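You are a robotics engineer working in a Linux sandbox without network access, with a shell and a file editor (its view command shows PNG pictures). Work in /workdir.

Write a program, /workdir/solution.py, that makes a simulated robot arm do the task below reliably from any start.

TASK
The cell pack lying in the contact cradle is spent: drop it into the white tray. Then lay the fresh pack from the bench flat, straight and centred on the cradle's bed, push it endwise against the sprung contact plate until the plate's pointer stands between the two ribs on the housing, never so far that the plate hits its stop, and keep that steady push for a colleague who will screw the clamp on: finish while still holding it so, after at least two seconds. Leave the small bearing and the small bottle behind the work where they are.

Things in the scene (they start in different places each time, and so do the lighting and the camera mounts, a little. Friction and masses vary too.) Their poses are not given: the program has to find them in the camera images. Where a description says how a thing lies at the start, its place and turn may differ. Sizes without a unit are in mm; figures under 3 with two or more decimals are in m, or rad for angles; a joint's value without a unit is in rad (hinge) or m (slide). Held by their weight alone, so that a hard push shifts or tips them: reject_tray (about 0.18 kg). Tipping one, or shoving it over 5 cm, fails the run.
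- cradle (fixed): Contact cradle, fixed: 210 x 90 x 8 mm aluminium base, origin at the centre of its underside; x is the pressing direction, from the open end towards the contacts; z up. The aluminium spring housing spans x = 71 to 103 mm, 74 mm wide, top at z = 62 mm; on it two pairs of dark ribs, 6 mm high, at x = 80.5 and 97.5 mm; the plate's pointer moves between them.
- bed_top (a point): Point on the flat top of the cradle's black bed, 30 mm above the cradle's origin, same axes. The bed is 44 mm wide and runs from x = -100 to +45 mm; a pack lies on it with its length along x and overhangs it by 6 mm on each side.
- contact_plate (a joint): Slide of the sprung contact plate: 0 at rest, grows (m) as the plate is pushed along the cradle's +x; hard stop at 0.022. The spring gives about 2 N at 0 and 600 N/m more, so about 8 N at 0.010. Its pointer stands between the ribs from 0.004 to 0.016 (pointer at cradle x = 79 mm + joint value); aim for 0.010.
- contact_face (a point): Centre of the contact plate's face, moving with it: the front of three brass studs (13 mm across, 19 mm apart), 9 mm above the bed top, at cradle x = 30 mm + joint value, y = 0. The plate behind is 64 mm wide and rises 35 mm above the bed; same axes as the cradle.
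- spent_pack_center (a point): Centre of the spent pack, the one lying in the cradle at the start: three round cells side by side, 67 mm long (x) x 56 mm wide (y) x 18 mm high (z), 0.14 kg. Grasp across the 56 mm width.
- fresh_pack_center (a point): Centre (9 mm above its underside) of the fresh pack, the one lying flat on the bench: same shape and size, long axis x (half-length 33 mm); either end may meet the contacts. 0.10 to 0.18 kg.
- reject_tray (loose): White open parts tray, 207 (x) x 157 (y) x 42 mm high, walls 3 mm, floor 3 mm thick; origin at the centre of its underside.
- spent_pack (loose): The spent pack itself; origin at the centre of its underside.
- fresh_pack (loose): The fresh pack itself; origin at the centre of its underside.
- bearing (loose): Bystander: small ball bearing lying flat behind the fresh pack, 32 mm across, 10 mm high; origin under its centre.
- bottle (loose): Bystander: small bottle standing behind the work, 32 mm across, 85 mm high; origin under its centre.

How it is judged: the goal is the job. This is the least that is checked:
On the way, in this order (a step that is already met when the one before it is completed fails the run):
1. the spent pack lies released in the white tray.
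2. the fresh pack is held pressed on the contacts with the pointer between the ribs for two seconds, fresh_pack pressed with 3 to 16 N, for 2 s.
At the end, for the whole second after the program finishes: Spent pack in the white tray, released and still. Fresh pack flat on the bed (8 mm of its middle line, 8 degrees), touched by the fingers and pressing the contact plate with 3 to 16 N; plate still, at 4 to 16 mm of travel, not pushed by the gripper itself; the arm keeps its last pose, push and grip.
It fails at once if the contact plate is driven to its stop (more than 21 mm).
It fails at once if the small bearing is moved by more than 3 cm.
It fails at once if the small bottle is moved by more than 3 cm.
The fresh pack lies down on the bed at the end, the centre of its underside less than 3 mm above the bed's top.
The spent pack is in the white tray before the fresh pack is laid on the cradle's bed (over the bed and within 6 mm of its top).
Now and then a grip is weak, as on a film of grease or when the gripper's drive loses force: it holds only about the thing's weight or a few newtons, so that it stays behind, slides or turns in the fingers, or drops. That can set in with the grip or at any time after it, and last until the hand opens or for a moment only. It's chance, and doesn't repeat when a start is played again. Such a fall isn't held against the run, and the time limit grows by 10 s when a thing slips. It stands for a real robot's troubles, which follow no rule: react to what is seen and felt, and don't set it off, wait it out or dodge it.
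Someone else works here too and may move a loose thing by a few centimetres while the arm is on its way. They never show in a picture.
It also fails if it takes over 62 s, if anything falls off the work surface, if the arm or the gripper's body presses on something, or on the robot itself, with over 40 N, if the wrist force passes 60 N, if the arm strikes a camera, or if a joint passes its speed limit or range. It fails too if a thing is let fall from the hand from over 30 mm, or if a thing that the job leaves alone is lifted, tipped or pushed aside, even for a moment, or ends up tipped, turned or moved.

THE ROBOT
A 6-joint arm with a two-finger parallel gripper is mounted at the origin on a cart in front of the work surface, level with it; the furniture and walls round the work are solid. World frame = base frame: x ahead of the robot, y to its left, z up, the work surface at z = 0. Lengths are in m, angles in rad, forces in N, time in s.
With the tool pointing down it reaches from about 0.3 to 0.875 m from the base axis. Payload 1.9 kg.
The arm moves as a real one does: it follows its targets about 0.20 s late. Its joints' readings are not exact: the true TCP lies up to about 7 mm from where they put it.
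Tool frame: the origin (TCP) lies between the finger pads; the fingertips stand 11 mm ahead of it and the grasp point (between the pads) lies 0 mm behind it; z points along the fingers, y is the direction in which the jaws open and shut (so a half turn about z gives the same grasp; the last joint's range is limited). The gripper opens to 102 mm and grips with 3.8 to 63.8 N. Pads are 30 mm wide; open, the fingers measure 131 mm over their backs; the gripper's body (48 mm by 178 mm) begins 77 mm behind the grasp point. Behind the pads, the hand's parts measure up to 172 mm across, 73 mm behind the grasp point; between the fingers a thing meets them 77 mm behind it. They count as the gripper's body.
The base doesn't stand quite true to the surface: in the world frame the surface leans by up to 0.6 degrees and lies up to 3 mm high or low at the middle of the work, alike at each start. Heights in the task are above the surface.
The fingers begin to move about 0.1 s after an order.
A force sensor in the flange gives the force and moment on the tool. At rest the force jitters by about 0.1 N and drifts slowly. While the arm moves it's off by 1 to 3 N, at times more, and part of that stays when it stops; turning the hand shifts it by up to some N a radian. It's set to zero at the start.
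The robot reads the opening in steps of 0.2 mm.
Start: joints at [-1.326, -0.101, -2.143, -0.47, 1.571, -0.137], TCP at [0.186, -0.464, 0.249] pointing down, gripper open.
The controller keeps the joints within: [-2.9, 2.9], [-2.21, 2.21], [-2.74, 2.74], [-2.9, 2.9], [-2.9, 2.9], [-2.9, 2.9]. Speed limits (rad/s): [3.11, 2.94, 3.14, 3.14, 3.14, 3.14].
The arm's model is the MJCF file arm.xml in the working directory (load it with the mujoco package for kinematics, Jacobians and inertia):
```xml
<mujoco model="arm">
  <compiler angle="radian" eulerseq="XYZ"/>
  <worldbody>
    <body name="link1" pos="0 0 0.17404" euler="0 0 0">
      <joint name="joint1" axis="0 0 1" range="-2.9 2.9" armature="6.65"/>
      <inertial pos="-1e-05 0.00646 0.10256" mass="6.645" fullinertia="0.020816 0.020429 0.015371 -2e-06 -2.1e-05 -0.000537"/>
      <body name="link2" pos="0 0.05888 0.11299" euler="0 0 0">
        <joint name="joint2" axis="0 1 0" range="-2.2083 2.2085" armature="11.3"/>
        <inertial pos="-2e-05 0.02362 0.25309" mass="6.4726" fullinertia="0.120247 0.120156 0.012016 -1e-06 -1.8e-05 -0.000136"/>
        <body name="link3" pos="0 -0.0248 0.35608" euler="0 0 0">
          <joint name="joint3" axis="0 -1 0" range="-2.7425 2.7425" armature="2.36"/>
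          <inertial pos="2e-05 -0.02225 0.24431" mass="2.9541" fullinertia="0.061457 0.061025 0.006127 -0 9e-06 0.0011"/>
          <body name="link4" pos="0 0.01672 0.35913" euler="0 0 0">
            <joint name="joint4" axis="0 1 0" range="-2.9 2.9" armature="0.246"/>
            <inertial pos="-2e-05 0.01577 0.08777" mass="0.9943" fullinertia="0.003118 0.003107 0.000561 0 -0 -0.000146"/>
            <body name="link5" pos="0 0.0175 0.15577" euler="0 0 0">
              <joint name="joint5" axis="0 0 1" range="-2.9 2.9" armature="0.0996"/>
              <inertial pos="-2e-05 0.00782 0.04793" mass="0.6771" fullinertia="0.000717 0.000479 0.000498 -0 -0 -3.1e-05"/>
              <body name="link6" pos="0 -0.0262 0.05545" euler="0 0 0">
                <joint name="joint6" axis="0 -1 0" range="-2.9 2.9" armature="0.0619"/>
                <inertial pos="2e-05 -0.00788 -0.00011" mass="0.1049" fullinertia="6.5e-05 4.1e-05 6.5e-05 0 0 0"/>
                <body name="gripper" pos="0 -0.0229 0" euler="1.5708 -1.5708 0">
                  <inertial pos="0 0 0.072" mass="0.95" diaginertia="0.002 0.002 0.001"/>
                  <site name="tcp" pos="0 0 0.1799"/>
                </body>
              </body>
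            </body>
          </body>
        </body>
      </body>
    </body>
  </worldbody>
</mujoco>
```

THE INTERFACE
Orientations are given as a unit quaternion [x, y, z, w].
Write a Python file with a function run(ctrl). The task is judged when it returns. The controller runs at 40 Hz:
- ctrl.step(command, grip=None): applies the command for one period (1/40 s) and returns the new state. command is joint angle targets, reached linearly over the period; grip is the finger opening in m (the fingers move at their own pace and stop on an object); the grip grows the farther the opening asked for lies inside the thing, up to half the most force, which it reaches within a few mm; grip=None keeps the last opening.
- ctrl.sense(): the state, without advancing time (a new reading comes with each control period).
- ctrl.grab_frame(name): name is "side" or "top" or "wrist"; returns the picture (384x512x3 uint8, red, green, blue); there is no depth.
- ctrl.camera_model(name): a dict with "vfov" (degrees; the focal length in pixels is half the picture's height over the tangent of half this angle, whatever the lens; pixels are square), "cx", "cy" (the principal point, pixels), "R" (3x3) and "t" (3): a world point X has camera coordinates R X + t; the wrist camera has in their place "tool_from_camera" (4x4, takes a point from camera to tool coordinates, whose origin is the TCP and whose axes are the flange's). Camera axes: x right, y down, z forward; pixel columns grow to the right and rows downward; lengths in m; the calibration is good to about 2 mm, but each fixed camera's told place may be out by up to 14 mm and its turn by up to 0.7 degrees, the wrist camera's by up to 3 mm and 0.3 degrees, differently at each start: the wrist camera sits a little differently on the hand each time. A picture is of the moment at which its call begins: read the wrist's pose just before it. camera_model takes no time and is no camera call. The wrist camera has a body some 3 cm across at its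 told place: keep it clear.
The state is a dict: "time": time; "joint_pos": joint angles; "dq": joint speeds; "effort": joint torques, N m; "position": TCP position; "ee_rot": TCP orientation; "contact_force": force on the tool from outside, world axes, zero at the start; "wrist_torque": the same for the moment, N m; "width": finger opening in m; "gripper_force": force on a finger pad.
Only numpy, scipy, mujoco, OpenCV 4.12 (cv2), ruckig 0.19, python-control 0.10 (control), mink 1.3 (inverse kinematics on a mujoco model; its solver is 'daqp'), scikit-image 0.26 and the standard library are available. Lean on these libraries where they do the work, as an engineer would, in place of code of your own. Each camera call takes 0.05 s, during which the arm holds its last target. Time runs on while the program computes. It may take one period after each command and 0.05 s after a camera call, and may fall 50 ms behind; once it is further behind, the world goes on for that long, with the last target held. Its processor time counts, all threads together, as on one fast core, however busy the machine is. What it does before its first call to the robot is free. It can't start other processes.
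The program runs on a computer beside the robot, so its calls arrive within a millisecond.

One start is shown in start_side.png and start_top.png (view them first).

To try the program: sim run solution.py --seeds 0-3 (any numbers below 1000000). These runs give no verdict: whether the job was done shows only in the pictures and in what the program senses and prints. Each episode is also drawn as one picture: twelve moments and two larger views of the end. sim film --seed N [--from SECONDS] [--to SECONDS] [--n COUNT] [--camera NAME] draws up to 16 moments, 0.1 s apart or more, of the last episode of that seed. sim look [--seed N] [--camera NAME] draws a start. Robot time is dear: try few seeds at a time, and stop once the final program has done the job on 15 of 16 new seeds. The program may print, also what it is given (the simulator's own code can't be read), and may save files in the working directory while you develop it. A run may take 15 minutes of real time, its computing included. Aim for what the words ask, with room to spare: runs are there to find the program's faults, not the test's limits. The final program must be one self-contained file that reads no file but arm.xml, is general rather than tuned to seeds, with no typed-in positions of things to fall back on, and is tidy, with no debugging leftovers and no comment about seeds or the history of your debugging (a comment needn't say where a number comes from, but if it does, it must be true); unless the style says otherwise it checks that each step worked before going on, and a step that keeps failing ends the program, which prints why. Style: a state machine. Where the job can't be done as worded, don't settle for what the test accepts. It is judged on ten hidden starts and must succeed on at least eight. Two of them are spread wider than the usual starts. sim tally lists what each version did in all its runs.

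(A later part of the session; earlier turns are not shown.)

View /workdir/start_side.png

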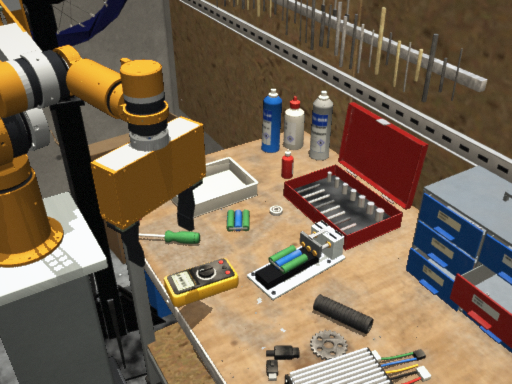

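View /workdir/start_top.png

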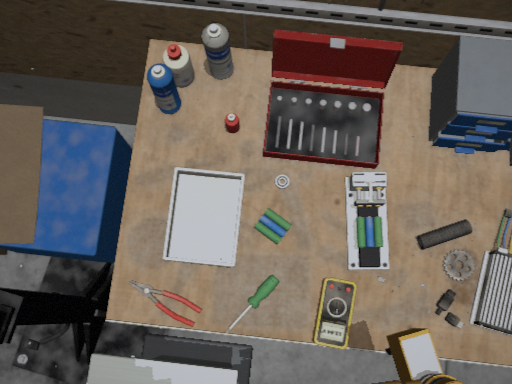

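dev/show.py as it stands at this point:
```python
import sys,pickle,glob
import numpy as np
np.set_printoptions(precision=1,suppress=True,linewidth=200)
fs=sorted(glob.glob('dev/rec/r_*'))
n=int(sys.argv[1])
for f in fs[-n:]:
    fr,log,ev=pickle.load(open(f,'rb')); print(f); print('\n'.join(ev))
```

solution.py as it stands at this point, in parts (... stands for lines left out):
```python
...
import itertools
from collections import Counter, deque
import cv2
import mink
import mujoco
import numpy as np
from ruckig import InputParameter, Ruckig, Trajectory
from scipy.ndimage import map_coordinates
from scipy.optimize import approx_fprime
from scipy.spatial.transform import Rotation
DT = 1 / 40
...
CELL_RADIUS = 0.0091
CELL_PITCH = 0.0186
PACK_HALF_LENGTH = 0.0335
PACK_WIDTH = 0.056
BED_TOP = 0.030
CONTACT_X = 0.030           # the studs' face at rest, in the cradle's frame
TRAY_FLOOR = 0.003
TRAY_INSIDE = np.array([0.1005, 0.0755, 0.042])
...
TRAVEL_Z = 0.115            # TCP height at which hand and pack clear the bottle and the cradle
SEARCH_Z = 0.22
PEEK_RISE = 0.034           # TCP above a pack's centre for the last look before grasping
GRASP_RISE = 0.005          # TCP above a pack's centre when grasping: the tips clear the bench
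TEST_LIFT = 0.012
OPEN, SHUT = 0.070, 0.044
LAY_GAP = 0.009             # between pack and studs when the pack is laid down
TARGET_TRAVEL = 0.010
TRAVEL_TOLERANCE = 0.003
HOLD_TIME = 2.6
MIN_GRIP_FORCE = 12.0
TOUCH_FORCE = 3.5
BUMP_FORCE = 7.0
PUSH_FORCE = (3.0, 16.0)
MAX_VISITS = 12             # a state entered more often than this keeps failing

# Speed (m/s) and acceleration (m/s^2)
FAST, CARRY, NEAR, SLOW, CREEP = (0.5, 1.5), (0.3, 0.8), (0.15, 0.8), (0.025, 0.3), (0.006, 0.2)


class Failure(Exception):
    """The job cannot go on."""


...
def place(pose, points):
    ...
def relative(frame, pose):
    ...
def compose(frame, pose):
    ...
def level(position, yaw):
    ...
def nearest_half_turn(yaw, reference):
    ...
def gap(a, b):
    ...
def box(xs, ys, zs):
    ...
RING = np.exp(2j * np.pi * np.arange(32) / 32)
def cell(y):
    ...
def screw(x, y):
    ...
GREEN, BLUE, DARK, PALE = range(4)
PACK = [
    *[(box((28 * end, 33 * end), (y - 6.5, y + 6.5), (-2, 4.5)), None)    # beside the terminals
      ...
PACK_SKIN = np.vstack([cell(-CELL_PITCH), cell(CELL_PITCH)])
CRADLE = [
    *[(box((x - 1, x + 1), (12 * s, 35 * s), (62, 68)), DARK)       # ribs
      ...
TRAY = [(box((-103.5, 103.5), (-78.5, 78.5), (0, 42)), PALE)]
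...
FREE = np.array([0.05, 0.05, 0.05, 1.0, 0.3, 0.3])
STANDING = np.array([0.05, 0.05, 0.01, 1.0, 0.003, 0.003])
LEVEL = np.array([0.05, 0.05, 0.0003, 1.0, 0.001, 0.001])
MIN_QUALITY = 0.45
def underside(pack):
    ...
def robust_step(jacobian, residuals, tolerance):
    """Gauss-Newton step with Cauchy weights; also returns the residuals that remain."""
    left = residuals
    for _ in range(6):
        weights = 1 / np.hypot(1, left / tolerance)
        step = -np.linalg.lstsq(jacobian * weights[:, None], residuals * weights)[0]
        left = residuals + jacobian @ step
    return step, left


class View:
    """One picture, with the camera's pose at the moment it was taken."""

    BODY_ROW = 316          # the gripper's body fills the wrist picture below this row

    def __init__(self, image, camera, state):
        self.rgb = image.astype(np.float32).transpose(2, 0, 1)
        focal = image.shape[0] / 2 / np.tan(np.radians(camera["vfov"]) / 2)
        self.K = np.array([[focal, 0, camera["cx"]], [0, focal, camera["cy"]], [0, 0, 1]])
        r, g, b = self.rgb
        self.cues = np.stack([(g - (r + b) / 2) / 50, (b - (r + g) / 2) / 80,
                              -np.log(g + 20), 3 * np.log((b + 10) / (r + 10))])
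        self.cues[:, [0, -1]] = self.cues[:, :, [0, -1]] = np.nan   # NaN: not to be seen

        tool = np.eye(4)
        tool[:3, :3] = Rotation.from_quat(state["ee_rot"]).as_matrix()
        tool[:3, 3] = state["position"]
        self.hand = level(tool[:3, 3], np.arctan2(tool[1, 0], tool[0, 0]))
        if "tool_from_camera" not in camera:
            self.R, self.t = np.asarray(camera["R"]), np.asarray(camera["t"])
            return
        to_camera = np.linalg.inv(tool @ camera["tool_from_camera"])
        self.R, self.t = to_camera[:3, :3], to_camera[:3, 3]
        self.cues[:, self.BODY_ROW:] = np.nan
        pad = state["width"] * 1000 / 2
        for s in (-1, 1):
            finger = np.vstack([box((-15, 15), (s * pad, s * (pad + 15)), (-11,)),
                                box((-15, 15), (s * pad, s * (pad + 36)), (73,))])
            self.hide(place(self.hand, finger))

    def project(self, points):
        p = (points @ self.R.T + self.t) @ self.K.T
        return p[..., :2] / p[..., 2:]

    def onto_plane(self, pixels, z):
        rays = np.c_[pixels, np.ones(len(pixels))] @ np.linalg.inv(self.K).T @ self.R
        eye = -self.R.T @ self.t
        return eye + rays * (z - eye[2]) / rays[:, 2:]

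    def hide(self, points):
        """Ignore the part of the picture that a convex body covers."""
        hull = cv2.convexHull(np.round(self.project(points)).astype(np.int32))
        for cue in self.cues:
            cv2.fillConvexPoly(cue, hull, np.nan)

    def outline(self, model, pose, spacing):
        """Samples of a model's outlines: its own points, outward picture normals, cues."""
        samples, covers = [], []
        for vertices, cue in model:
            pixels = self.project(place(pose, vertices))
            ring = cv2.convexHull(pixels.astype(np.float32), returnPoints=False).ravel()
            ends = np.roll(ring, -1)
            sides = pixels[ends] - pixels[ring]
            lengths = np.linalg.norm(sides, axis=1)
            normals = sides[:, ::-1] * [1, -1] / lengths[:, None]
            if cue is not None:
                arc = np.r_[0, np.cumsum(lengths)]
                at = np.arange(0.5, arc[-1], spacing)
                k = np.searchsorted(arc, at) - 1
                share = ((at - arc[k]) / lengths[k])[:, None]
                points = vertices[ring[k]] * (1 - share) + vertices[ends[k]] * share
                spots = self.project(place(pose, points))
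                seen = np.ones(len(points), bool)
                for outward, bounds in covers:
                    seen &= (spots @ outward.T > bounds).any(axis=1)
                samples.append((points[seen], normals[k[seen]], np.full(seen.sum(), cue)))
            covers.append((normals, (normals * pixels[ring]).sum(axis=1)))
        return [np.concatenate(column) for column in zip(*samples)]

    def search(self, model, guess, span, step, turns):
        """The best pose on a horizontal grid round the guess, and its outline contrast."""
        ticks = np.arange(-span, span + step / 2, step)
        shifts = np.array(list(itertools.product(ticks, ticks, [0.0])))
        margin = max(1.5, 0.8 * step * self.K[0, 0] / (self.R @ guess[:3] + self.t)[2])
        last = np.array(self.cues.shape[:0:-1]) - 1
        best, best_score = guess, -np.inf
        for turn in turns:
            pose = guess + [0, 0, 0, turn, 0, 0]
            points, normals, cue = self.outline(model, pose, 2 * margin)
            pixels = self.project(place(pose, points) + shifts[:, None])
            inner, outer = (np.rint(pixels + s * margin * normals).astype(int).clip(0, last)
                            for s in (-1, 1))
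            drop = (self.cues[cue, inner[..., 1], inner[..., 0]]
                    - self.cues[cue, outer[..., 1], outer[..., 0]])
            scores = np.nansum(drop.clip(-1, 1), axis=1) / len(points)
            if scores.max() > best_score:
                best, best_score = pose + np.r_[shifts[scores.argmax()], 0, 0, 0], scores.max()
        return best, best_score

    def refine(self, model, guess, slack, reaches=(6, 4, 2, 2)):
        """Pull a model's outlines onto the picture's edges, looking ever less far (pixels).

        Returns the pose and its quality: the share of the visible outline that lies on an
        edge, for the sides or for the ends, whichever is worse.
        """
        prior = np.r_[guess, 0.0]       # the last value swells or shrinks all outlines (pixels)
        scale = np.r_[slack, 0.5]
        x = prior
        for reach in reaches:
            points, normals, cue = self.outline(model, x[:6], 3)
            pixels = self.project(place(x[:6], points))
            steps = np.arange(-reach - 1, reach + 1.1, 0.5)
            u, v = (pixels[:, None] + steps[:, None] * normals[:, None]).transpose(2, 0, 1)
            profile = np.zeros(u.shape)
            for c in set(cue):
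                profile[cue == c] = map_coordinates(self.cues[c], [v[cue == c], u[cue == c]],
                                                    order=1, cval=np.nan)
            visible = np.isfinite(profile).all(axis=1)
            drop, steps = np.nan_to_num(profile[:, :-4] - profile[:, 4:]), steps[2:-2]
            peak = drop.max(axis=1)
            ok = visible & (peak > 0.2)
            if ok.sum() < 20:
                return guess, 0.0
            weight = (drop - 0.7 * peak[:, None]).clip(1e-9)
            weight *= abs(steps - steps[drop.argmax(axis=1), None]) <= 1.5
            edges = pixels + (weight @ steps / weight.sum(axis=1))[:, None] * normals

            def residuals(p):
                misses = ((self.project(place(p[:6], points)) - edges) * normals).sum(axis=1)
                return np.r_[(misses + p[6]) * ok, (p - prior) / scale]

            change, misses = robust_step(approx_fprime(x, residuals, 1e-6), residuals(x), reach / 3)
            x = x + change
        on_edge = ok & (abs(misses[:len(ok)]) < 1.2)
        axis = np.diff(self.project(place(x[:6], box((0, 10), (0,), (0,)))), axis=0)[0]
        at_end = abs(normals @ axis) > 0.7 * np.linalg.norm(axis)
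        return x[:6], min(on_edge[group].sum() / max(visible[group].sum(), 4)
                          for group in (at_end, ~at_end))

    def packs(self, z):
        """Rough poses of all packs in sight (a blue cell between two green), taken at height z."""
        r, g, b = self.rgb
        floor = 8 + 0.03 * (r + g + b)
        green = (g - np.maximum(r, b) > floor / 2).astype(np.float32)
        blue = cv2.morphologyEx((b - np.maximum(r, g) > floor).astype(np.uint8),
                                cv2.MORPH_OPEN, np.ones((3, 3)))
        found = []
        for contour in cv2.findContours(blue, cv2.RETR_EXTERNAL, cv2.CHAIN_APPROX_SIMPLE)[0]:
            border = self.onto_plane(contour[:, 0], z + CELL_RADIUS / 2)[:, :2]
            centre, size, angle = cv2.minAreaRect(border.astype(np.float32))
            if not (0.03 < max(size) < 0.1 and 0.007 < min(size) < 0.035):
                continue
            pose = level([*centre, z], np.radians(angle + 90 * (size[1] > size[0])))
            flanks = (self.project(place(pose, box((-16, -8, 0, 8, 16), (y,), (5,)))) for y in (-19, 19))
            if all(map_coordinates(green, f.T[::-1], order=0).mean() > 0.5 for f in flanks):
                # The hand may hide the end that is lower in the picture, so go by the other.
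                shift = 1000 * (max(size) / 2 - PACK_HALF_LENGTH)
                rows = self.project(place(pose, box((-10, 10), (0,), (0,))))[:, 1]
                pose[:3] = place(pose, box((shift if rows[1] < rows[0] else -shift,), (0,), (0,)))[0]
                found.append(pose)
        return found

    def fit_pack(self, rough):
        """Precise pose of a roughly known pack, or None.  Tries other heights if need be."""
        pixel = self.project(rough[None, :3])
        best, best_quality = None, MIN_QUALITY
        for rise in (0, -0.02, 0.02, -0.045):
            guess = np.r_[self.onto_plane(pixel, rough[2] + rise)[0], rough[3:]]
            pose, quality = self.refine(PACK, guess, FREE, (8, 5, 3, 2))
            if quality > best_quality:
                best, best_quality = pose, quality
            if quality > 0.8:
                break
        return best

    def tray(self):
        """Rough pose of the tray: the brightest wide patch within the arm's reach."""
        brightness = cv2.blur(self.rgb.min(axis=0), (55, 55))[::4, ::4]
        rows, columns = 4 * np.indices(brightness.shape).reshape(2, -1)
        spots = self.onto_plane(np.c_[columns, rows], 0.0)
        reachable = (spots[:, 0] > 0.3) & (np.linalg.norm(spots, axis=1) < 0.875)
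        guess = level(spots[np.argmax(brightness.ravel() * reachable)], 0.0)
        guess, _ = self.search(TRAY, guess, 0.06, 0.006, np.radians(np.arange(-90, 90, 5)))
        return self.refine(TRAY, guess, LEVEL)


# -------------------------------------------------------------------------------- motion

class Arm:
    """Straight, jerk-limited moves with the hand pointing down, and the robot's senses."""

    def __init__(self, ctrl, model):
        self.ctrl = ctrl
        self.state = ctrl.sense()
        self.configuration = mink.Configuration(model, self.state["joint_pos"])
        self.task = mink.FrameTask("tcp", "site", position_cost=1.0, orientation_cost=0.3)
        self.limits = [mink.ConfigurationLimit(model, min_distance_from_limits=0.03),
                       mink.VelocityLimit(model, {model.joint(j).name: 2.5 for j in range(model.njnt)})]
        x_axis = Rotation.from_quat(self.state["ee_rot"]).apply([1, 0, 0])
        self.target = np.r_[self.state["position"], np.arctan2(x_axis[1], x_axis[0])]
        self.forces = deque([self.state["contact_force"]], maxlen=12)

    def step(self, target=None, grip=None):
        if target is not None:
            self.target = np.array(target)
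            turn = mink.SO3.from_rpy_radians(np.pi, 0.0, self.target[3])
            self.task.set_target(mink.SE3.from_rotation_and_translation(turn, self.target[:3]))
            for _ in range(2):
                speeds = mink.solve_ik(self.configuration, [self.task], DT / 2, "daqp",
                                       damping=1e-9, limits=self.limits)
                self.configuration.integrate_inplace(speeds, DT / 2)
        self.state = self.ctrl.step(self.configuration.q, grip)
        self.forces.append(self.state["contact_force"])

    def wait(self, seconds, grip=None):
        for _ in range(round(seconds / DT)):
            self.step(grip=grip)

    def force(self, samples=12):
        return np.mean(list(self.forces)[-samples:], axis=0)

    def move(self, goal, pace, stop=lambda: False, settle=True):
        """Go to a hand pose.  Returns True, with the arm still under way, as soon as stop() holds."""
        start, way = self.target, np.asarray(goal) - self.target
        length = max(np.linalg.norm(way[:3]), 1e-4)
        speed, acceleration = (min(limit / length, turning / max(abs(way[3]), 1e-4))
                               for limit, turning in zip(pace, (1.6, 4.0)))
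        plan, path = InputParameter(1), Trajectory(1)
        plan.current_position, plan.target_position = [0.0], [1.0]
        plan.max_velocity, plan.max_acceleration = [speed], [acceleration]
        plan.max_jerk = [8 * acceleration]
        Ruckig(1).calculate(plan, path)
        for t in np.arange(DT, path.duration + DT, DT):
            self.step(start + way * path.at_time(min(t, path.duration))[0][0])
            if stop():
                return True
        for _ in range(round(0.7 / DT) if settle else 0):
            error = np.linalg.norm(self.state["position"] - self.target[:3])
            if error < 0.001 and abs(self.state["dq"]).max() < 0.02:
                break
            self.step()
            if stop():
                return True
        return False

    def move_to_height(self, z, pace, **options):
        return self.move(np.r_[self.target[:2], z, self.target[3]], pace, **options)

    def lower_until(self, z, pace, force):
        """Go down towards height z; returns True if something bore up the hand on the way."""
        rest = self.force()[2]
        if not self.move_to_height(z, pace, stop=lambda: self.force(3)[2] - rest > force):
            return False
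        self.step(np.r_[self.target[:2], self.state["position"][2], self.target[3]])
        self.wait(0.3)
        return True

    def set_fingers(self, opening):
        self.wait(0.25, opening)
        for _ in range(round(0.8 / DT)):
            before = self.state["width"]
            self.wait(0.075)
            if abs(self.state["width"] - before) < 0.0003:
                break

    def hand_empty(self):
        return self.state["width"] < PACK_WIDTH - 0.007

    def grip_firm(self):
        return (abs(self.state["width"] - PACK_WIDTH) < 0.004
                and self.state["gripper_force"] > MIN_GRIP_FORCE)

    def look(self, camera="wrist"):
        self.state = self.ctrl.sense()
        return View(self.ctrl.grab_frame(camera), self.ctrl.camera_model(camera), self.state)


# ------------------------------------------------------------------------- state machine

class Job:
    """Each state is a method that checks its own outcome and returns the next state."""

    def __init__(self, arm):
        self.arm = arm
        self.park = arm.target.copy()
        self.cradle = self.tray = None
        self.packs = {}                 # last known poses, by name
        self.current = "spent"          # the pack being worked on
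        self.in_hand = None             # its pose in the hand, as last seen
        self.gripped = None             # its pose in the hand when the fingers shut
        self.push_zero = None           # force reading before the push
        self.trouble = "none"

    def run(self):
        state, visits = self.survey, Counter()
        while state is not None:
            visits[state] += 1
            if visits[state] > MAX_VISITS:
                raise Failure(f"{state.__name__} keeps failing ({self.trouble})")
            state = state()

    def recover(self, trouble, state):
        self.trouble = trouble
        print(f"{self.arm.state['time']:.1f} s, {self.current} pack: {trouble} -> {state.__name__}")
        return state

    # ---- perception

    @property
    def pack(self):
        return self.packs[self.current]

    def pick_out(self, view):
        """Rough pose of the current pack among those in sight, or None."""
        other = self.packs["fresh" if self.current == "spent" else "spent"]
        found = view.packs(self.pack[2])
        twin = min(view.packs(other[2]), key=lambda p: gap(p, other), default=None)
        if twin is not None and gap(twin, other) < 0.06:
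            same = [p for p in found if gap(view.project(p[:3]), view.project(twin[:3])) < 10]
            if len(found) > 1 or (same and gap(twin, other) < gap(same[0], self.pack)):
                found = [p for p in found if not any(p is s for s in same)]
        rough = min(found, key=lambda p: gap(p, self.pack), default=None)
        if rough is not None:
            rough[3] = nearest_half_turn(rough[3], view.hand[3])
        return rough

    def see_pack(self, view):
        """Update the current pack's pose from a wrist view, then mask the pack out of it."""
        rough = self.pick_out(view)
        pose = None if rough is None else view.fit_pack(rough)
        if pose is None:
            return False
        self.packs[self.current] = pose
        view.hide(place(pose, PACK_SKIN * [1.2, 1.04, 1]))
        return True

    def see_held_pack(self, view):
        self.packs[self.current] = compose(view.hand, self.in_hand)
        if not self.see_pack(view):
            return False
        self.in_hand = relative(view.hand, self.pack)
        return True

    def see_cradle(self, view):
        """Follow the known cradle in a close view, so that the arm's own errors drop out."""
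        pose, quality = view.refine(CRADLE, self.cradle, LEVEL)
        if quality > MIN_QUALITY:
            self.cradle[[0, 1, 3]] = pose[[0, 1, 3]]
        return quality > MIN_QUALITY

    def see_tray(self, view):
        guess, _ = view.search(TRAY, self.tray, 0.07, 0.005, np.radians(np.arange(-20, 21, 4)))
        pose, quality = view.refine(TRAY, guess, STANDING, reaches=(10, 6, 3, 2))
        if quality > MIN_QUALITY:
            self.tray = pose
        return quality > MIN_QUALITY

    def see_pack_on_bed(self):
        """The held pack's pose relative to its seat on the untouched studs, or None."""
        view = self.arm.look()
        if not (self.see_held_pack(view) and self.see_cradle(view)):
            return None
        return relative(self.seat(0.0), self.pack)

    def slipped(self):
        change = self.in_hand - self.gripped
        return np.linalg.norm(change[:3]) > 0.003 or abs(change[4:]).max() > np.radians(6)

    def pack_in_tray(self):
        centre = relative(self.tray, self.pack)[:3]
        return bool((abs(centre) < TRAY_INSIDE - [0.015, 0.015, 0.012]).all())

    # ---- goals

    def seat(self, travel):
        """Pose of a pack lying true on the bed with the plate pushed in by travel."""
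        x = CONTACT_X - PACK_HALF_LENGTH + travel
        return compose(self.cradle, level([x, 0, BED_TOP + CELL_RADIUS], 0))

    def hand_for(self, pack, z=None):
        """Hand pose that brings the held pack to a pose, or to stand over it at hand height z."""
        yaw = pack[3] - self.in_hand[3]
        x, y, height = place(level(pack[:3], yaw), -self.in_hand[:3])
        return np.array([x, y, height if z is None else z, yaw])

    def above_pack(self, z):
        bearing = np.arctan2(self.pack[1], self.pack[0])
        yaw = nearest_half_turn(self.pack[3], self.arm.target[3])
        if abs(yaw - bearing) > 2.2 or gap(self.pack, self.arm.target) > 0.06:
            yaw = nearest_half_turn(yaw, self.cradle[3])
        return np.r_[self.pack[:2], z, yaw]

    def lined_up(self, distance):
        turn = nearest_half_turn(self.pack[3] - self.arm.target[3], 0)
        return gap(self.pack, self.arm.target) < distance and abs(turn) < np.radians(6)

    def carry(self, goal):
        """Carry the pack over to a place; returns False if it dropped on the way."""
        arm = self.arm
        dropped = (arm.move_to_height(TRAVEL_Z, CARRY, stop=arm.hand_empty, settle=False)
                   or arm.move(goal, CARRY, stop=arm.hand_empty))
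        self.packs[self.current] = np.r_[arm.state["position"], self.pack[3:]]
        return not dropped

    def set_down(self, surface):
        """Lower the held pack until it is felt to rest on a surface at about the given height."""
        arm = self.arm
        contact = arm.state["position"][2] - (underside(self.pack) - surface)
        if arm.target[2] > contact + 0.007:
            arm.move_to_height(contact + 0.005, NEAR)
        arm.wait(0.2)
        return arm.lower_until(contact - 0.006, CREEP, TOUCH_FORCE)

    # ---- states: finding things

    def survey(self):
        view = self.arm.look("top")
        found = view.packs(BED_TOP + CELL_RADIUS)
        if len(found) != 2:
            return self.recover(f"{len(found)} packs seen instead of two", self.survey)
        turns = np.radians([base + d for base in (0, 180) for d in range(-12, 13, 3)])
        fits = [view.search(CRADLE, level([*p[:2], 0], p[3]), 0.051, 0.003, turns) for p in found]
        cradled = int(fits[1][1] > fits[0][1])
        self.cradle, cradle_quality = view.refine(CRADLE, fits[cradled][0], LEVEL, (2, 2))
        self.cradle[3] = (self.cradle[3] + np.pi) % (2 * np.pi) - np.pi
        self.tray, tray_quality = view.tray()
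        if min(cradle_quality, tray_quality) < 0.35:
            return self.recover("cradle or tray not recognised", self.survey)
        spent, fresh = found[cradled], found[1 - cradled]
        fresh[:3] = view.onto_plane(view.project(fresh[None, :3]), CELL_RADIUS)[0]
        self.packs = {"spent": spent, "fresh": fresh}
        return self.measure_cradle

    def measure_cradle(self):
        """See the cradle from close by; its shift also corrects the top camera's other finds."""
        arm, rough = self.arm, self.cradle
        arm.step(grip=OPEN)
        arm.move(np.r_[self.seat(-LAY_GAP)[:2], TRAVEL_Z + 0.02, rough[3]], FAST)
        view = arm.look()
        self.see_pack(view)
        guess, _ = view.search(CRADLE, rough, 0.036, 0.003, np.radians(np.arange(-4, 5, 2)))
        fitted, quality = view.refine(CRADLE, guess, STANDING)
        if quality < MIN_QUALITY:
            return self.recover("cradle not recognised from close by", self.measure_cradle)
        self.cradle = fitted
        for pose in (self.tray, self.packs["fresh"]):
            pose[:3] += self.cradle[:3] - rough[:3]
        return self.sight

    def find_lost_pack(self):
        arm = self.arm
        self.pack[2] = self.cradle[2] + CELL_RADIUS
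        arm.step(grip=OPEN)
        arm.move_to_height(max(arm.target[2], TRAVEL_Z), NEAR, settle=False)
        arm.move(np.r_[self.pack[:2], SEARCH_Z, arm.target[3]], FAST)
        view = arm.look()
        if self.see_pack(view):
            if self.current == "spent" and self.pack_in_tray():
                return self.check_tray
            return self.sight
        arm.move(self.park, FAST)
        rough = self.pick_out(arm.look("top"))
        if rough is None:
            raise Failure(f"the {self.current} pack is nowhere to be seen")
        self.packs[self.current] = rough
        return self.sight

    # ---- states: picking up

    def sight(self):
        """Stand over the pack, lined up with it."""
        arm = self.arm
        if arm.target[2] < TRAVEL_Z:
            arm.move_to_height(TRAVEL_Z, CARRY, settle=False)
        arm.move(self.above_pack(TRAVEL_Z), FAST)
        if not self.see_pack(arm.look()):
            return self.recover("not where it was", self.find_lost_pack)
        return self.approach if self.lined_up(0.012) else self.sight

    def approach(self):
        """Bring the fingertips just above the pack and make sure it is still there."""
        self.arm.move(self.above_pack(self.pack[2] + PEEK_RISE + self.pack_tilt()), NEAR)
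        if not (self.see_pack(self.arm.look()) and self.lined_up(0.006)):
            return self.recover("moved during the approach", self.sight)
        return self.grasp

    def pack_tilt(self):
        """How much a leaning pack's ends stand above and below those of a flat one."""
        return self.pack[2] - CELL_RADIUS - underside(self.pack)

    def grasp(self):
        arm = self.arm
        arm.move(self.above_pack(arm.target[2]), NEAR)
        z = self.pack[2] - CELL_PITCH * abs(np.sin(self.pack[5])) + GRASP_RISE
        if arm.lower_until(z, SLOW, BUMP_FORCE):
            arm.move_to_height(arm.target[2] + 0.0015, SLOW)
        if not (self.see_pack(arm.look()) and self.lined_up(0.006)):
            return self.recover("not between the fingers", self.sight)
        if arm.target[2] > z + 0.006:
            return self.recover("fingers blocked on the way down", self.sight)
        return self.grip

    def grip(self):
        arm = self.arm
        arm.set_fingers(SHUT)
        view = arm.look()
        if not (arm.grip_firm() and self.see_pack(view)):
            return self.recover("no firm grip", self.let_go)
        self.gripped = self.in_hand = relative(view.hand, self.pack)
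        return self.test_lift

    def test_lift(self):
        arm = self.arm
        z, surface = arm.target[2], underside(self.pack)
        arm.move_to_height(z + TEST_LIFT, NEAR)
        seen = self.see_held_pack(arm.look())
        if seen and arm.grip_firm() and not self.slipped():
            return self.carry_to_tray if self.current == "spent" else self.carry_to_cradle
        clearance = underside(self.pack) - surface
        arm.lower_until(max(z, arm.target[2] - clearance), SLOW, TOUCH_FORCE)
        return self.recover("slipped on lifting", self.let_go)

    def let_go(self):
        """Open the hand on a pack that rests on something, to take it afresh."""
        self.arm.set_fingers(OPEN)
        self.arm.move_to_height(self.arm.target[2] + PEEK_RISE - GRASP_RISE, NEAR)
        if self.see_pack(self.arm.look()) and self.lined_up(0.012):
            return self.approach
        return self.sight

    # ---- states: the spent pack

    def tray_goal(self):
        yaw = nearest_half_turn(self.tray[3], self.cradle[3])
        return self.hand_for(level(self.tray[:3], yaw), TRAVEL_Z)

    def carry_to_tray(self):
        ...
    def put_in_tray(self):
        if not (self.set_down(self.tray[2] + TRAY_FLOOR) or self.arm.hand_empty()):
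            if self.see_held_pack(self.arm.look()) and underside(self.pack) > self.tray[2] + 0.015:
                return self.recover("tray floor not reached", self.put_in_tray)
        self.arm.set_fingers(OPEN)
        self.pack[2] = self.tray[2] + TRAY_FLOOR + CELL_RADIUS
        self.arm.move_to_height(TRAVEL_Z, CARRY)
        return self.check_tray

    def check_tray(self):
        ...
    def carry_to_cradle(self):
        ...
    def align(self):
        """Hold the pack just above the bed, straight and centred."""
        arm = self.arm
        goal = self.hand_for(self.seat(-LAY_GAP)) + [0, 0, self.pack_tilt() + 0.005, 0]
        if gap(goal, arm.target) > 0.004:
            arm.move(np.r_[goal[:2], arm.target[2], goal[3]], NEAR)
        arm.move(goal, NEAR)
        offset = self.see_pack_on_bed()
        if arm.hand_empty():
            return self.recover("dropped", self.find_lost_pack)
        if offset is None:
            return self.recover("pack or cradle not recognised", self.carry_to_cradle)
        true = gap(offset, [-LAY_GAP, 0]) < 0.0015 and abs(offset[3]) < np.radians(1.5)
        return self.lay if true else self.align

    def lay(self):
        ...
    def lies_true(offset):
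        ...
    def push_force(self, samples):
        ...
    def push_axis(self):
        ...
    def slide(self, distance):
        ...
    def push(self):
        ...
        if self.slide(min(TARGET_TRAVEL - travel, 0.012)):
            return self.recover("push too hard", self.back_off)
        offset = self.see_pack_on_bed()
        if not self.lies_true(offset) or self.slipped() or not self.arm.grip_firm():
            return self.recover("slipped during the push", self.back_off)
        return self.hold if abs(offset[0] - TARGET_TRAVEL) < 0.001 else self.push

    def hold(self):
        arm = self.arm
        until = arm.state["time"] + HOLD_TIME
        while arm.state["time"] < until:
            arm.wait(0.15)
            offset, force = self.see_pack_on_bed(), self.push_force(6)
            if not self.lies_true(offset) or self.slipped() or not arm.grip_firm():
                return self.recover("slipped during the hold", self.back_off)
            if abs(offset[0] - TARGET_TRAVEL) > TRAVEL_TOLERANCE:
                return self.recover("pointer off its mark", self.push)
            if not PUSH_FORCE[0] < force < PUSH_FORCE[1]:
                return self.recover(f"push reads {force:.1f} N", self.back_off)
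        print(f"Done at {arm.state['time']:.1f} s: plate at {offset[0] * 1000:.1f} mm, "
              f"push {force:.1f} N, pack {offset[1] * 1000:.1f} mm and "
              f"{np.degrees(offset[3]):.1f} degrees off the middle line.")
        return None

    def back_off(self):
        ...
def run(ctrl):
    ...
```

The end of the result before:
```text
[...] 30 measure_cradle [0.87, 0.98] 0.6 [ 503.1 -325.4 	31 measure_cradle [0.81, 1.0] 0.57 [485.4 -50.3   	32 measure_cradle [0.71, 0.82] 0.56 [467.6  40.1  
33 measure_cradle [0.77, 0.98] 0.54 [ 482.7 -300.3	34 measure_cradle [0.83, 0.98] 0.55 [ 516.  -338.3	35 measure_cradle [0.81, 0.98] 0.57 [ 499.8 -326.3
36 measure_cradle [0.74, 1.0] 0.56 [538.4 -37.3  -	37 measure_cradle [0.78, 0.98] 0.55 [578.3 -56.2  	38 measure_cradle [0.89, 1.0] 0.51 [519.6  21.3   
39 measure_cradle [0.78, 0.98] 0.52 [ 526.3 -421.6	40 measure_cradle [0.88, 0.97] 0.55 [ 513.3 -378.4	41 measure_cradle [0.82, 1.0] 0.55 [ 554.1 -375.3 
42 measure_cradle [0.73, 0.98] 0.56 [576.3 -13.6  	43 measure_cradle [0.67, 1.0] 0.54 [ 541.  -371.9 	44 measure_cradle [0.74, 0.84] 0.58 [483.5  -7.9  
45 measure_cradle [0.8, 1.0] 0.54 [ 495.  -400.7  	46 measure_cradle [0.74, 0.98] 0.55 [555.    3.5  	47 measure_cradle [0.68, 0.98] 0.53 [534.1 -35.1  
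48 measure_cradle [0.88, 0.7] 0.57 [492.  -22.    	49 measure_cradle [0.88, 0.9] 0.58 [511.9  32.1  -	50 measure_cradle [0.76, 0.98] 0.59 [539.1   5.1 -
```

```bash
cd /workdir; python - <<'E'
s=open('solution.py').read()
def rep(a,b):
    global s
    assert s.count(a)==1,(s.count(a),a); s=s.replace(a,b)
def between(a,b,new):
    global s
    i=s.index(a); j=s.index(b,i); s=s[:i]+new+s[j:]
between("        found = view.packs(self.pack[2])\n","        rough = min(found",'''        found = view.packs(self.pack[2])
        from_other = [gap(view.at_height(p, other[2]), other) for p in found]
        if found:
            twin = int(np.argmin(from_other))
            if from_other[twin] < min(0.06, gap(found[twin], self.pack)):
                del found[twin]
''')
rep('''    def hide(self, points):''','''    def at_height(self, pose, z):
        """The pose moved along its line of sight to height z."""
        return np.r_[self.onto_plane(self.project(pose[None, :3]), z)[0], pose[3:]]

    def hide(self, points):''')
between("    def fit_pack","    def tray(self)",'''    def fit_pack(self, rough):
        """Precise pose of a roughly known pack, or None.  Tries other heights and tilts if need be."""
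        best, best_quality = None, MIN_QUALITY
        tilts = [(0, 0), (0.4, 0), (-0.4, 0), (0, 0.4), (0, -0.4), (0.8, 0), (-0.8, 0)]
        for tilt, rise in itertools.product(tilts, (0, -0.02, 0.02)):
            guess = np.r_[self.at_height(rough, rough[2] + rise)[:4], tilt]
            pose, quality = self.refine(PACK, guess, FREE, (8, 5, 3, 2))
            if quality > best_quality:
                best, best_quality = pose, quality
            if quality > 0.75:
                break
        return best

''')
rep('''        spent, fresh = found[cradled], found[1 - cradled]
        fresh[:3] = view.onto_plane(view.project(fresh[None, :3]), CELL_RADIUS)[0]
        self.packs = {"spent": spent, "fresh": fresh}
''','''        self.packs = {"spent": found[cradled], "fresh": view.at_height(found[1 - cradled], CELL_RADIUS)}
''')
rep('''    def lower_until(self, z, pace, force):
        """Go down towards height z; returns True if something bore up the hand on the way."""''','''    def lower_until(self, z, pace, force, rebound=0.0):
        """Go down towards height z; stops and returns True if something bears up the hand."""''')
rep('''self.state["position"][2], self.target[3]])
        self.wait(0.3)''','''self.state["position"][2] + rebound, self.target[3]])
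        self.wait(0.3)''')
rep('''        if arm.lower_until(z, SLOW, BUMP_FORCE):
            arm.move_to_height(arm.target[2] + 0.0015, SLOW)
''','''        arm.lower_until(z, SLOW, BUMP_FORCE, rebound=0.002)
''')
rep("(0.025, 0.3)","(0.022, 0.3)")
rep('''        self.push_zero = None ''','''        self.jaw_centre = 0.0           # where the camera sees the middle between the jaws
        self.push_zero = None ''')
rep('''        return np.r_[self.pack[:2], z, yaw]

    def lined_up(self, distance):
        turn = nearest_half_turn(self.pack[3] - self.arm.target[3], 0)
        return gap(self.pack, self.arm.target) < distance and abs(turn) < np.radians(6)
''','''        return np.r_[place(level(self.pack[:3], yaw), [0, -self.jaw_centre, 0])[:2], z, yaw]

    def lined_up(self, along, across):
        x, y, _, yaw = relative(np.r_[self.arm.target, 0, 0], self.pack)[:4]
        return (abs(x) < along and abs(y - self.jaw_centre) < across
                and abs(nearest_half_turn(yaw, 0)) < np.radians(6))
''')
rep("self.approach if self.lined_up(0.012) else","self.approach if self.lined_up(0.012, 0.012) else")
rep('''self.lined_up(0.006)):
            return self.recover("moved''','''self.lined_up(0.006, 0.006)):
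            return self.recover("moved''')
rep('''self.lined_up(0.006)):
            return self.recover("not between''','''self.lined_up(0.006, 0.006)):
            return self.recover("not between''')
rep('''        self.gripped = self.in_hand = relative(view.hand, self.pack)
''','''        self.gripped = self.in_hand = relative(view.hand, self.pack)
        self.jaw_centre = self.in_hand[1]
''')
rep('''            return self.carry_to_tray if self.current == "spent" else self.carry_to_cradle
''','''            if self.current == "spent":
                return self.carry_to_tray
            return self.align if gap(self.pack, self.seat(-LAY_GAP)) < 0.015 else self.carry_to_cradle
''')
between("        self.arm.move_to_height(self.arm.target[2] + PEEK_RISE - GRASP_RISE","\n    # ---- states: the spent",'''        if self.see_pack(self.arm.look()) and self.lined_up(0.03, 0.005):
            return self.grasp
        return self.sight
''')
rep("    def set_down(self, surface):","    def set_down(self, surface, rebound=0.0):")
rep('''        if arm.target[2] > contact + 0.007:
            arm.move_to_height(contact + 0.005, NEAR)
        arm.wait(0.2)
        return arm.lower_until(contact - 0.006, CREEP, TOUCH_FORCE)''','''        if arm.target[2] > contact + 0.007:
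            arm.move_to_height(contact + 0.005, NEAR)
            arm.wait(0.2)
        return arm.lower_until(contact - 0.006, CREEP, TOUCH_FORCE, rebound)''')
rep("self.set_down(self.tray[2] + TRAY_FLOOR)","self.set_down(self.tray[2] + TRAY_FLOOR, rebound=0.001)")
rep("self.pack_tilt() + 0.005, 0]","self.pack_tilt() + 0.004, 0]")
between("    def hold(self):","        print(f\"Done",'''    def hold(self):
        arm = self.arm
        until = arm.state["time"] + HOLD_TIME
        while arm.state["time"] < until:
            arm.wait(0.15)
            offset, force = self.see_pack_on_bed(), self.push_force(6)
            if (not self.lies_true(offset) or self.slipped() or not arm.grip_firm()
                    or abs(offset[0] - TARGET_TRAVEL) > TRAVEL_TOLERANCE):
                return self.recover("slipped during the hold", self.back_off)
            if not PUSH_FORCE[0] < force < PUSH_FORCE[1]:
                return self.recover(f"push reads {force:.1f} N", self.back_off)
''')
rep("TRAVEL_TOLERANCE = 0.003","TRAVEL_TOLERANCE = 0.002")
open('solution.py','w').write(s)
E
python dev/mk.py; sim run dev/run.py --seeds 0-2; python dev/show.py 3
```

```text
['survey', 'measure_cradle', 'find_lost_pack', 'sight', 'approach', 'grasp', 'grip', 'test_lift', 'let_go', 'carry_to_tray', 'put_in_tray', 'check_tray', 'carry_to_cradle', 'align', 'lay', 'push', 'hold', 'back_off']
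seed 0: ran (32.67 s, 0.88 s of it while the program computed)
  peaks (forces smoothed over 0.04 s; joint_speed as a share of its limit): {'wrist_N': 19.76, 'joint_speed': 0.6}
  printed:
    Done at 31.2 s: plate at 10.0 mm, push 13.8 N, pack 0.6 mm and 0.0 degrees off the middle line.
    /workdir/dev/rec/r_1799224014352.pkl
seed 1: ran (32.94 s, 0.87 s of it while the program computed)
  peaks (forces smoothed over 0.04 s; joint_speed as a share of its limit): {'wrist_N': 15.39, 'joint_speed': 0.58}
  printed:
    Done at 31.5 s: plate at 9.5 mm, push 12.2 N, pack -0.4 mm and -0.1 degrees off the middle line.
    /workdir/dev/rec/r_1799224016593.pkl
seed 2: ran (40.52 s, 0.89 s of it while the program computed)
  peaks (forces smoothed over 0.04 s; joint_speed as a share of its limit): {'wrist_N': 19.29, 'joint_speed': 0.71}; upsets: ['reject_tray was moved 19 mm at 9.9 s']
  printed:
    29.3 s, fresh pack: slipped during the push -> back_off
    Done at 39.1 s: plate at 10.0 mm, push 15.0 N, pack 0.5 mm and 0.1 degrees off the middle line.
    /workdir/dev/rec/r_1799224025066.pkl
seed 0 drawn, picture: /workdir/pics/film_8_0.png
seed 1 drawn, picture: /workdir/pics/film_8_1.png
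seed 2 drawn, picture: /workdir/pics/film_8_2.png
3 run
dev/rec/r_1799224014352.pkl
0.0 survey pack [469.    1.7  39.1   6.7   0.    0. ] hand  w 102.0 gf 0 cr [478.4   5.6   0.    3.5   0.   -0. ] tray [ 471.  -374.3    0.     3.5    0.    -0. ]
2.8 measure_cradle pack [461.8  -0.8  41.4   7.2  -0.6   0.5] hand  w 70.0 gf 0 cr [471.3   3.    2.6   3.9  -0.1   0.1] tray [ 463.9 -376.8    2.6    3.5    0.    -0. ]
3.6 sight pack [462.   -1.   41.8   7.2  -1.1   0.3] hand  w 70.0 gf 0
4.7 approach pack [462.1  -1.3  42.1   7.2  -0.6   0.2] hand  w 70.0 gf 0
6.6 grasp pack [461.9  -1.5  42.1   7.2  -0.2  -0.5] hand  w 70.0 gf 0
7.0 grip pack [462.4  -3.3  42.7   7.5   0.9  -0.7] hand [ 0.2 -2.1 -4.3  0.3  0.9 -0.7] w 54.8 gf 32
7.7 test_lift pack [463.   -3.4  54.8   7.5   0.7  -1. ] hand [ 0.3 -2.1 -4.3  0.3  0.7 -1. ] w 54.8 gf 32
10.6 carry_to_tray pack [ 464.5 -376.   111.     3.6    0.1    0.3] hand [ 0.5 -2.1 -4.3  0.3  0.1  0.3] w 54.8 gf 32 cr [471.3   3.    2.6   3.9  -0.1   0.1] tray [ 465.8 -376.     4.4    3.8    0.    -0. ]
15.4 put_in_tray pack [ 464.5 -376.    16.5    3.6    0.1    0.3] hand [ 0.5 -2.1 -4.3  0.3  0.1  0.3] w 70.0 gf 0
15.4 check_tray pack [ 494.4 -137.    11.7   74.5    0.     0. ] hand [ 0.5 -2.1 -4.3  0.3  0.1  0.3] w 70.0 gf 0 cr [471.3   3.    2.6   3.9  -0.1   0.1] tray [ 465.8 -376.1    4.5    3.8    0.    -0. ]
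17.3 sight pack [ 499.2 -135.1   12.6   74.7   -0.1    0.1] hand [ 0.5 -2.1 -4.3  0.3  0.1  0.3] w 70.0 gf 0
18.6 approach pack [ 499.2 -135.    13.    74.8   -0.2    0. ] hand [ 0.5 -2.1 -4.3  0.3  0.1  0.3] w 70.0 gf 0
20.4 grasp pack [ 499.1 -135.3   13.2   74.7    1.    -0.1] hand [ 0.5 -2.1 -4.3  0.3  0.1  0.3] w 70.0 gf 0
20.8 grip pack [ 499.3 -135.4   13.3   74.7    1.2   -0.1] hand [-0.3 -2.  -5.  -0.1  1.2 -0.1] w 54.8 gf 32
21.5 test_lift pack [ 499.5 -135.5   25.    74.7    1.2   -0.3] hand [-0.3 -2.1 -5.  -0.1  1.2 -0.3] w 54.8 gf 32
24.0 carry_to_cradle pack [458.6   1.7 109.4   4.    1.3  -1.8] hand [-0.5 -2.  -5.2 -0.1  1.3 -1.8] w 54.8 gf 32 off [-9.2 -0.2 67.7  0.2  1.4 -1.9]
25.3 align pack [459.2   2.   47.7   3.8   1.   -0.9] hand [-0.5 -2.1 -5.3 -0.1  1.  -0.9] w 54.8 gf 32 off [-8.5  0.3  6.  -0.   1.  -1. ]
26.9 lay pack [459.2   2.   42.7   3.8   0.9  -1. ] hand [-0.5 -2.1 -5.3 -0.1  0.9 -1. ] w 54.8 gf 32 off [-8.4  0.3  1.  -0.   0.9 -1.2]
27.8 push pack [467.5   2.6  42.7   3.9   0.1  -0.6] hand [-3.  -2.1 -5.2 -0.   0.1 -0.6] w 54.8 gf 32 off [ 0.   0.5  1.   0.   0.2 -0.7]
28.6 push pack [477.2   3.3  42.7   3.9   0.2  -0.5] hand [-3.  -2.1 -5.2 -0.   0.2 -0.5] w 54.8 gf 32 off [ 9.7  0.6  1.   0.   0.2 -0.7]
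31.2 hold pack [477.4   3.3  42.6   3.9   0.   -1. ] hand [-3.1 -2.1 -5.3  0.   0.  -1. ] w 54.8 gf 32 off [10.   0.6  0.8  0.   0.1 -1.1]
dev/rec/r_1799224016593.pkl
0.0 survey pack [ 454.1 -302.5   39.1    6.3    0.     0. ] hand  w 102.0 gf 0 cr [ 480.8 -300.2   -0.     7.8   -0.    -0. ] tray [535.2 -15.4  -0.   -1.7  -0.   -0. ]
2.5 measure_cradle pack [ 466.6 -321.5   42.8    6.3   -0.7   -0.1] hand  w 70.0 gf 0 cr [ 493.1 -319.5    3.7    7.5    0.    -0.3] tray [547.6 -34.7   3.7  -1.7  -0.   -0. ]
3.4 sight pack [ 466.4 -321.5   42.6    6.4   -0.7   -0.5] hand  w 70.0 gf 0
4.4 approach pack [ 466.5 -321.5   43.     6.4   -0.5   -0.5] hand  w 70.0 gf 0
6.2 grasp pack [ 466.4 -321.5   43.2    6.3    0.1   -1.2] hand  w 70.0 gf 0
6.6 grip pack [ 466.2 -320.7   43.9    6.3    1.    -0.8] hand [-0.   0.8 -4.  -0.1  1.  -0.8] w 54.8 gf 32
7.3 test_lift pack [ 466.6 -320.8   55.6    6.3    0.8   -0.9] hand [-0.   0.8 -4.1 -0.1  0.8 -0.9] w 54.8 gf 32
10.0 carry_to_tray pack [547.7 -35.7 110.5  -1.6  -0.6  -0.7] hand [ 0.3  0.8 -4.6  0.1 -0.6 -0.7] w 54.8 gf 32 cr [ 493.1 -319.5    3.7    7.5    0.    -0.3] tray [546.2 -32.5   2.4  -1.7   0.    0. ]
14.9 put_in_tray pack [547.7 -35.7  14.5  -1.6  -0.6  -0.7] hand [ 0.3  0.8 -4.6  0.1 -0.6 -0.7] w 70.0 gf 0
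14.9 check_tray pack [ 491.1 -183.1   12.8  103.1    0.     0. ] hand [ 0.3  0.8 -4.6  0.1 -0.6 -0.7] w 70.0 gf 0 cr [ 493.1 -319.5    3.7    7.5    0.    -0.3] tray [546.3 -32.5   2.4  -1.7   0.    0. ]
16.8 sight pack [ 493.5 -183.8   12.6  -77.3   -0.4    0.2] hand [ 0.3  0.8 -4.6  0.1 -0.6 -0.7] w 70.0 gf 0
18.1 approach pack [ 493.2 -184.2   13.   -77.2   -0.1   -0. ] hand [ 0.3  0.8 -4.6  0.1 -0.6 -0.7] w 70.0 gf 0
19.9 grasp pack [ 493.1 -184.3   12.9  -77.2    0.2   -0.3] hand [ 0.3  0.8 -4.6  0.1 -0.6 -0.7] w 70.0 gf 0
20.3 grip pack [ 493.3 -184.2   12.8  -77.1   -0.1   -0.6] hand [-0.1  0.8 -5.4  0.1 -0.1 -0.6] w 54.8 gf 32
21.0 test_lift pack [ 493.5 -184.3   24.5  -77.1   -0.3   -0.6] hand [-0.1  0.8 -5.4  0.1 -0.3 -0.6] w 54.8 gf 32
23.7 carry_to_cradle pack [ 480.5 -320.5  109.5    7.4    0.4   -0.4] hand [-0.3  0.8 -5.1 -0.   0.4 -0.4] w 54.8 gf 32 off [-9.1  0.2 66.7 -0.1  0.3 -0.2]
25.0 align pack [ 481.  -321.3   48.     7.5    0.4   -0.5] hand [-0.3  0.8 -5.2 -0.   0.4 -0.5] w 54.8 gf 32 off [-8.5 -0.3  5.2 -0.   0.4 -0.3]
26.4 lay pack [ 480.9 -321.3   44.     7.5    0.8   -0.4] hand [-0.3  0.9 -5.  -0.   0.8 -0.4] w 54.8 gf 32 off [-8.7 -0.2  1.2 -0.1  0.8 -0.1]
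27.4 push pack [ 490.2 -319.9   43.9    7.5    0.4   -0.6] hand [-1.7  0.8 -5.1  0.   0.4 -0.6] w 54.8 gf 32 off [ 0.9 -0.   1.1 -0.1  0.4 -0.4]
28.7 push pack [ 498.8 -319.2   43.9    7.5    0.4   -0.6] hand [-1.8  0.8 -5.   0.   0.4 -0.6] w 54.8 gf 32 off [ 9.5 -0.4  1.1 -0.1  0.3 -0.3]
31.5 hold pack [ 498.7 -319.2   43.9    7.5    0.5   -0.6] hand [-1.8  0.8 -5.   0.   0.5 -0.6] w 54.8 gf 32 off [ 9.5 -0.4  1.1 -0.1  0.5 -0.3]
dev/rec/r_1799224025066.pkl
0.0 survey pack [490.   55.6  39.1 172.8   0.    0. ] hand  w 102.0 gf 0 cr [505.4  53.1   0.   -7.1   0.    0. ] tray [ 523.2 -400.7   -0.    -7.8    0.     0. ]
2.8 measure_cradle pack [478.8  49.   40.4  -7.9  -0.3   0.1] hand  w 70.0 gf 0 cr [494.   46.7   1.4  -7.4  -0.1  -0. ] tray [ 511.8 -407.1    1.4   -7.8    0.     0. ]
3.7 sight pack [478.6  48.9  40.3  -7.9  -0.9  -0.1] hand  w 70.0 gf 0
4.8 approach pack [478.6  48.9  40.5  -7.8  -0.9  -0.3] hand  w 70.0 gf 0
6.7 grasp pack [478.6  48.8  40.7  -7.9  -0.   -0.8] hand  w 70.0 gf 0
7.0 grip pack [478.4  47.1  41.4  -8.    1.5  -1.5] hand [ 0.  -1.7 -4.2 -0.2  1.5 -1.5] w 54.8 gf 32
7.8 test_lift pack [478.9  47.1  53.4  -8.1   1.5  -1.4] hand [-0.  -1.7 -4.1 -0.2  1.5 -1.4] w 54.8 gf 32
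11.0 carry_to_tray pack [ 512.7 -406.3  111.3   -7.6   -0.2   -0.4] hand [ 0.6 -1.7 -4.  -0.1 -0.2 -0.4] w 54.8 gf 32 cr [494.   46.7   1.4  -7.4  -0.1  -0. ] tray [ 504.8 -386.5    3.3   -8.    -0.    -0. ]
11.9 carry_to_tray pack [ 505.1 -387.2  111.2   -8.     0.1   -0.2] hand [ 0.5 -1.7 -4.1 -0.1  0.1 -0.2] w 54.8 gf 32 cr [494.   46.7   1.4  -7.4  -0.1  -0. ] tray [ 504.7 -386.5    3.5   -8.    -0.1   -0. ]
16.8 put_in_tray pack [ 505.1 -387.2   15.6   -8.     0.1   -0.2] hand [ 0.5 -1.7 -4.1 -0.1  0.1 -0.2] w 70.0 gf 0
16.8 check_tray pack [ 412.3 -181.3   10.5   66.4    0.     0. ] hand [ 0.5 -1.7 -4.1 -0.1  0.1 -0.2] w 70.0 gf 0 cr [494.   46.7   1.4  -7.4  -0.1  -0. ] tray [ 504.8 -386.5    3.5   -8.    -0.1   -0.1]
18.6 sight pack [ 417.3 -181.2   11.7   66.1    0.4   -0.5] hand [ 0.5 -1.7 -4.1 -0.1  0.1 -0.2] w 70.0 gf 0
19.9 approach pack [ 416.9 -180.9   12.1   66.1    0.3   -0.3] hand [ 0.5 -1.7 -4.1 -0.1  0.1 -0.2] w 70.0 gf 0
21.8 grasp pack [ 416.7 -180.8   12.1   66.1    0.3   -0.4] hand [ 0.5 -1.7 -4.1 -0.1  0.1 -0.2] w 70.0 gf 0
22.1 grip pack [ 417.  -181.    12.4   66.1    0.7   -0.8] hand [-0.2 -1.7 -4.8 -0.   0.7 -0.8] w 54.8 gf 32
22.9 test_lift pack [ 416.9 -181.    23.9   66.1    0.7   -0.8] hand [-0.2 -1.7 -4.9 -0.   0.7 -0.8] w 54.8 gf 32
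25.5 carry_to_cradle pack [480.9  47.7 109.5  -7.4   1.1  -2.2] hand [-0.5 -1.7 -5.2 -0.1  1.1 -2.2] w 54.9 gf 26 off [-9.4 -0.7 69.  -0.1  1.2 -2.2]
26.8 align pack [482.   48.3  46.9  -7.4   1.3  -0.7] hand [-0.4 -1.7 -4.9 -0.1  1.3 -0.7] w 54.9 gf 26 off [-8.3  0.1  6.4  0.1  1.4 -0.7]
28.4 lay pack [481.4  48.3  41.3  -7.3   0.3  -1. ] hand [-0.6 -1.7 -4.8 -0.1  0.3 -1. ] w 54.9 gf 26 off [-8.9  0.   0.9  0.1  0.4 -0.9]
29.3 push pack [488.1  47.6  41.5  -7.2  -1.2  -0.3] hand [-5.1 -1.7 -4.8  0.  -1.2 -0.3] w 54.9 gf 26 off [-2.1  0.2  1.1  0.2 -1.1 -0.3]
29.6 back_off pack [488.1  47.6  41.5  -7.2  -1.2  -0.3] hand [-5.1 -1.7 -4.8  0.  -1.2 -0.3] w 54.9 gf 26
30.0 let_go pack [487.8  47.4  40.8  -7.3  -0.8  -0.5] hand [-5.1 -1.7 -4.8  0.  -1.2 -0.3] w 70.0 gf 0
30.9 grasp pack [488.5  47.3  40.7  -7.3  -0.4  -0.8] hand [-5.1 -1.7 -4.8  0.  -1.2 -0.3] w 70.0 gf 0
31.2 grip pack [488.4  47.3  41.5  -7.5   1.2  -1. ] hand [ 0.6 -1.7 -4.2 -0.2  1.2 -1. ] w 54.8 gf 32
31.9 test_lift pack [489.6  47.2  53.2  -7.5   1.6  -1.3] hand [ 1.7 -1.7 -4.2 -0.3  1.6 -1.3] w 54.8 gf 32
33.1 align pack [481.   48.2  45.5  -7.4   1.3  -1.4] hand [ 1.8 -1.7 -4.3 -0.2  1.3 -1.4] w 54.8 gf 32 off [-9.3 -0.1  5.   0.   1.4 -1.3]
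34.7 lay pack [481.8  48.2  41.4  -7.4   1.   -1. ] hand [ 1.8 -1.7 -4.3 -0.2  1.  -1. ] w 54.8 gf 32 off [-8.5 -0.   1.   0.   1.1 -0.9]
35.6 push pack [491.1  47.3  41.4  -7.3   0.7  -1.2] hand [ 0.6 -1.7 -4.3 -0.2  0.7 -1.2] w 54.8 gf 32 off [ 1.   0.4  0.9  0.1  0.8 -1.1]
36.5 push pack [500.   46.2  41.4  -7.4   0.8  -0.9] hand [ 0.5 -1.7 -4.3 -0.2  0.8 -0.9] w 54.8 gf 32 off [ 9.9  0.5  0.9  0.   0.9 -0.9]
39.1 hold pack [500.1  46.2  41.5  -7.3   0.8  -0.9] hand [ 0.5 -1.7 -4.2 -0.2  0.8 -0.9] w 54.8 gf 32 off [10.   0.5  1.   0.1  1.  -0.9]
```

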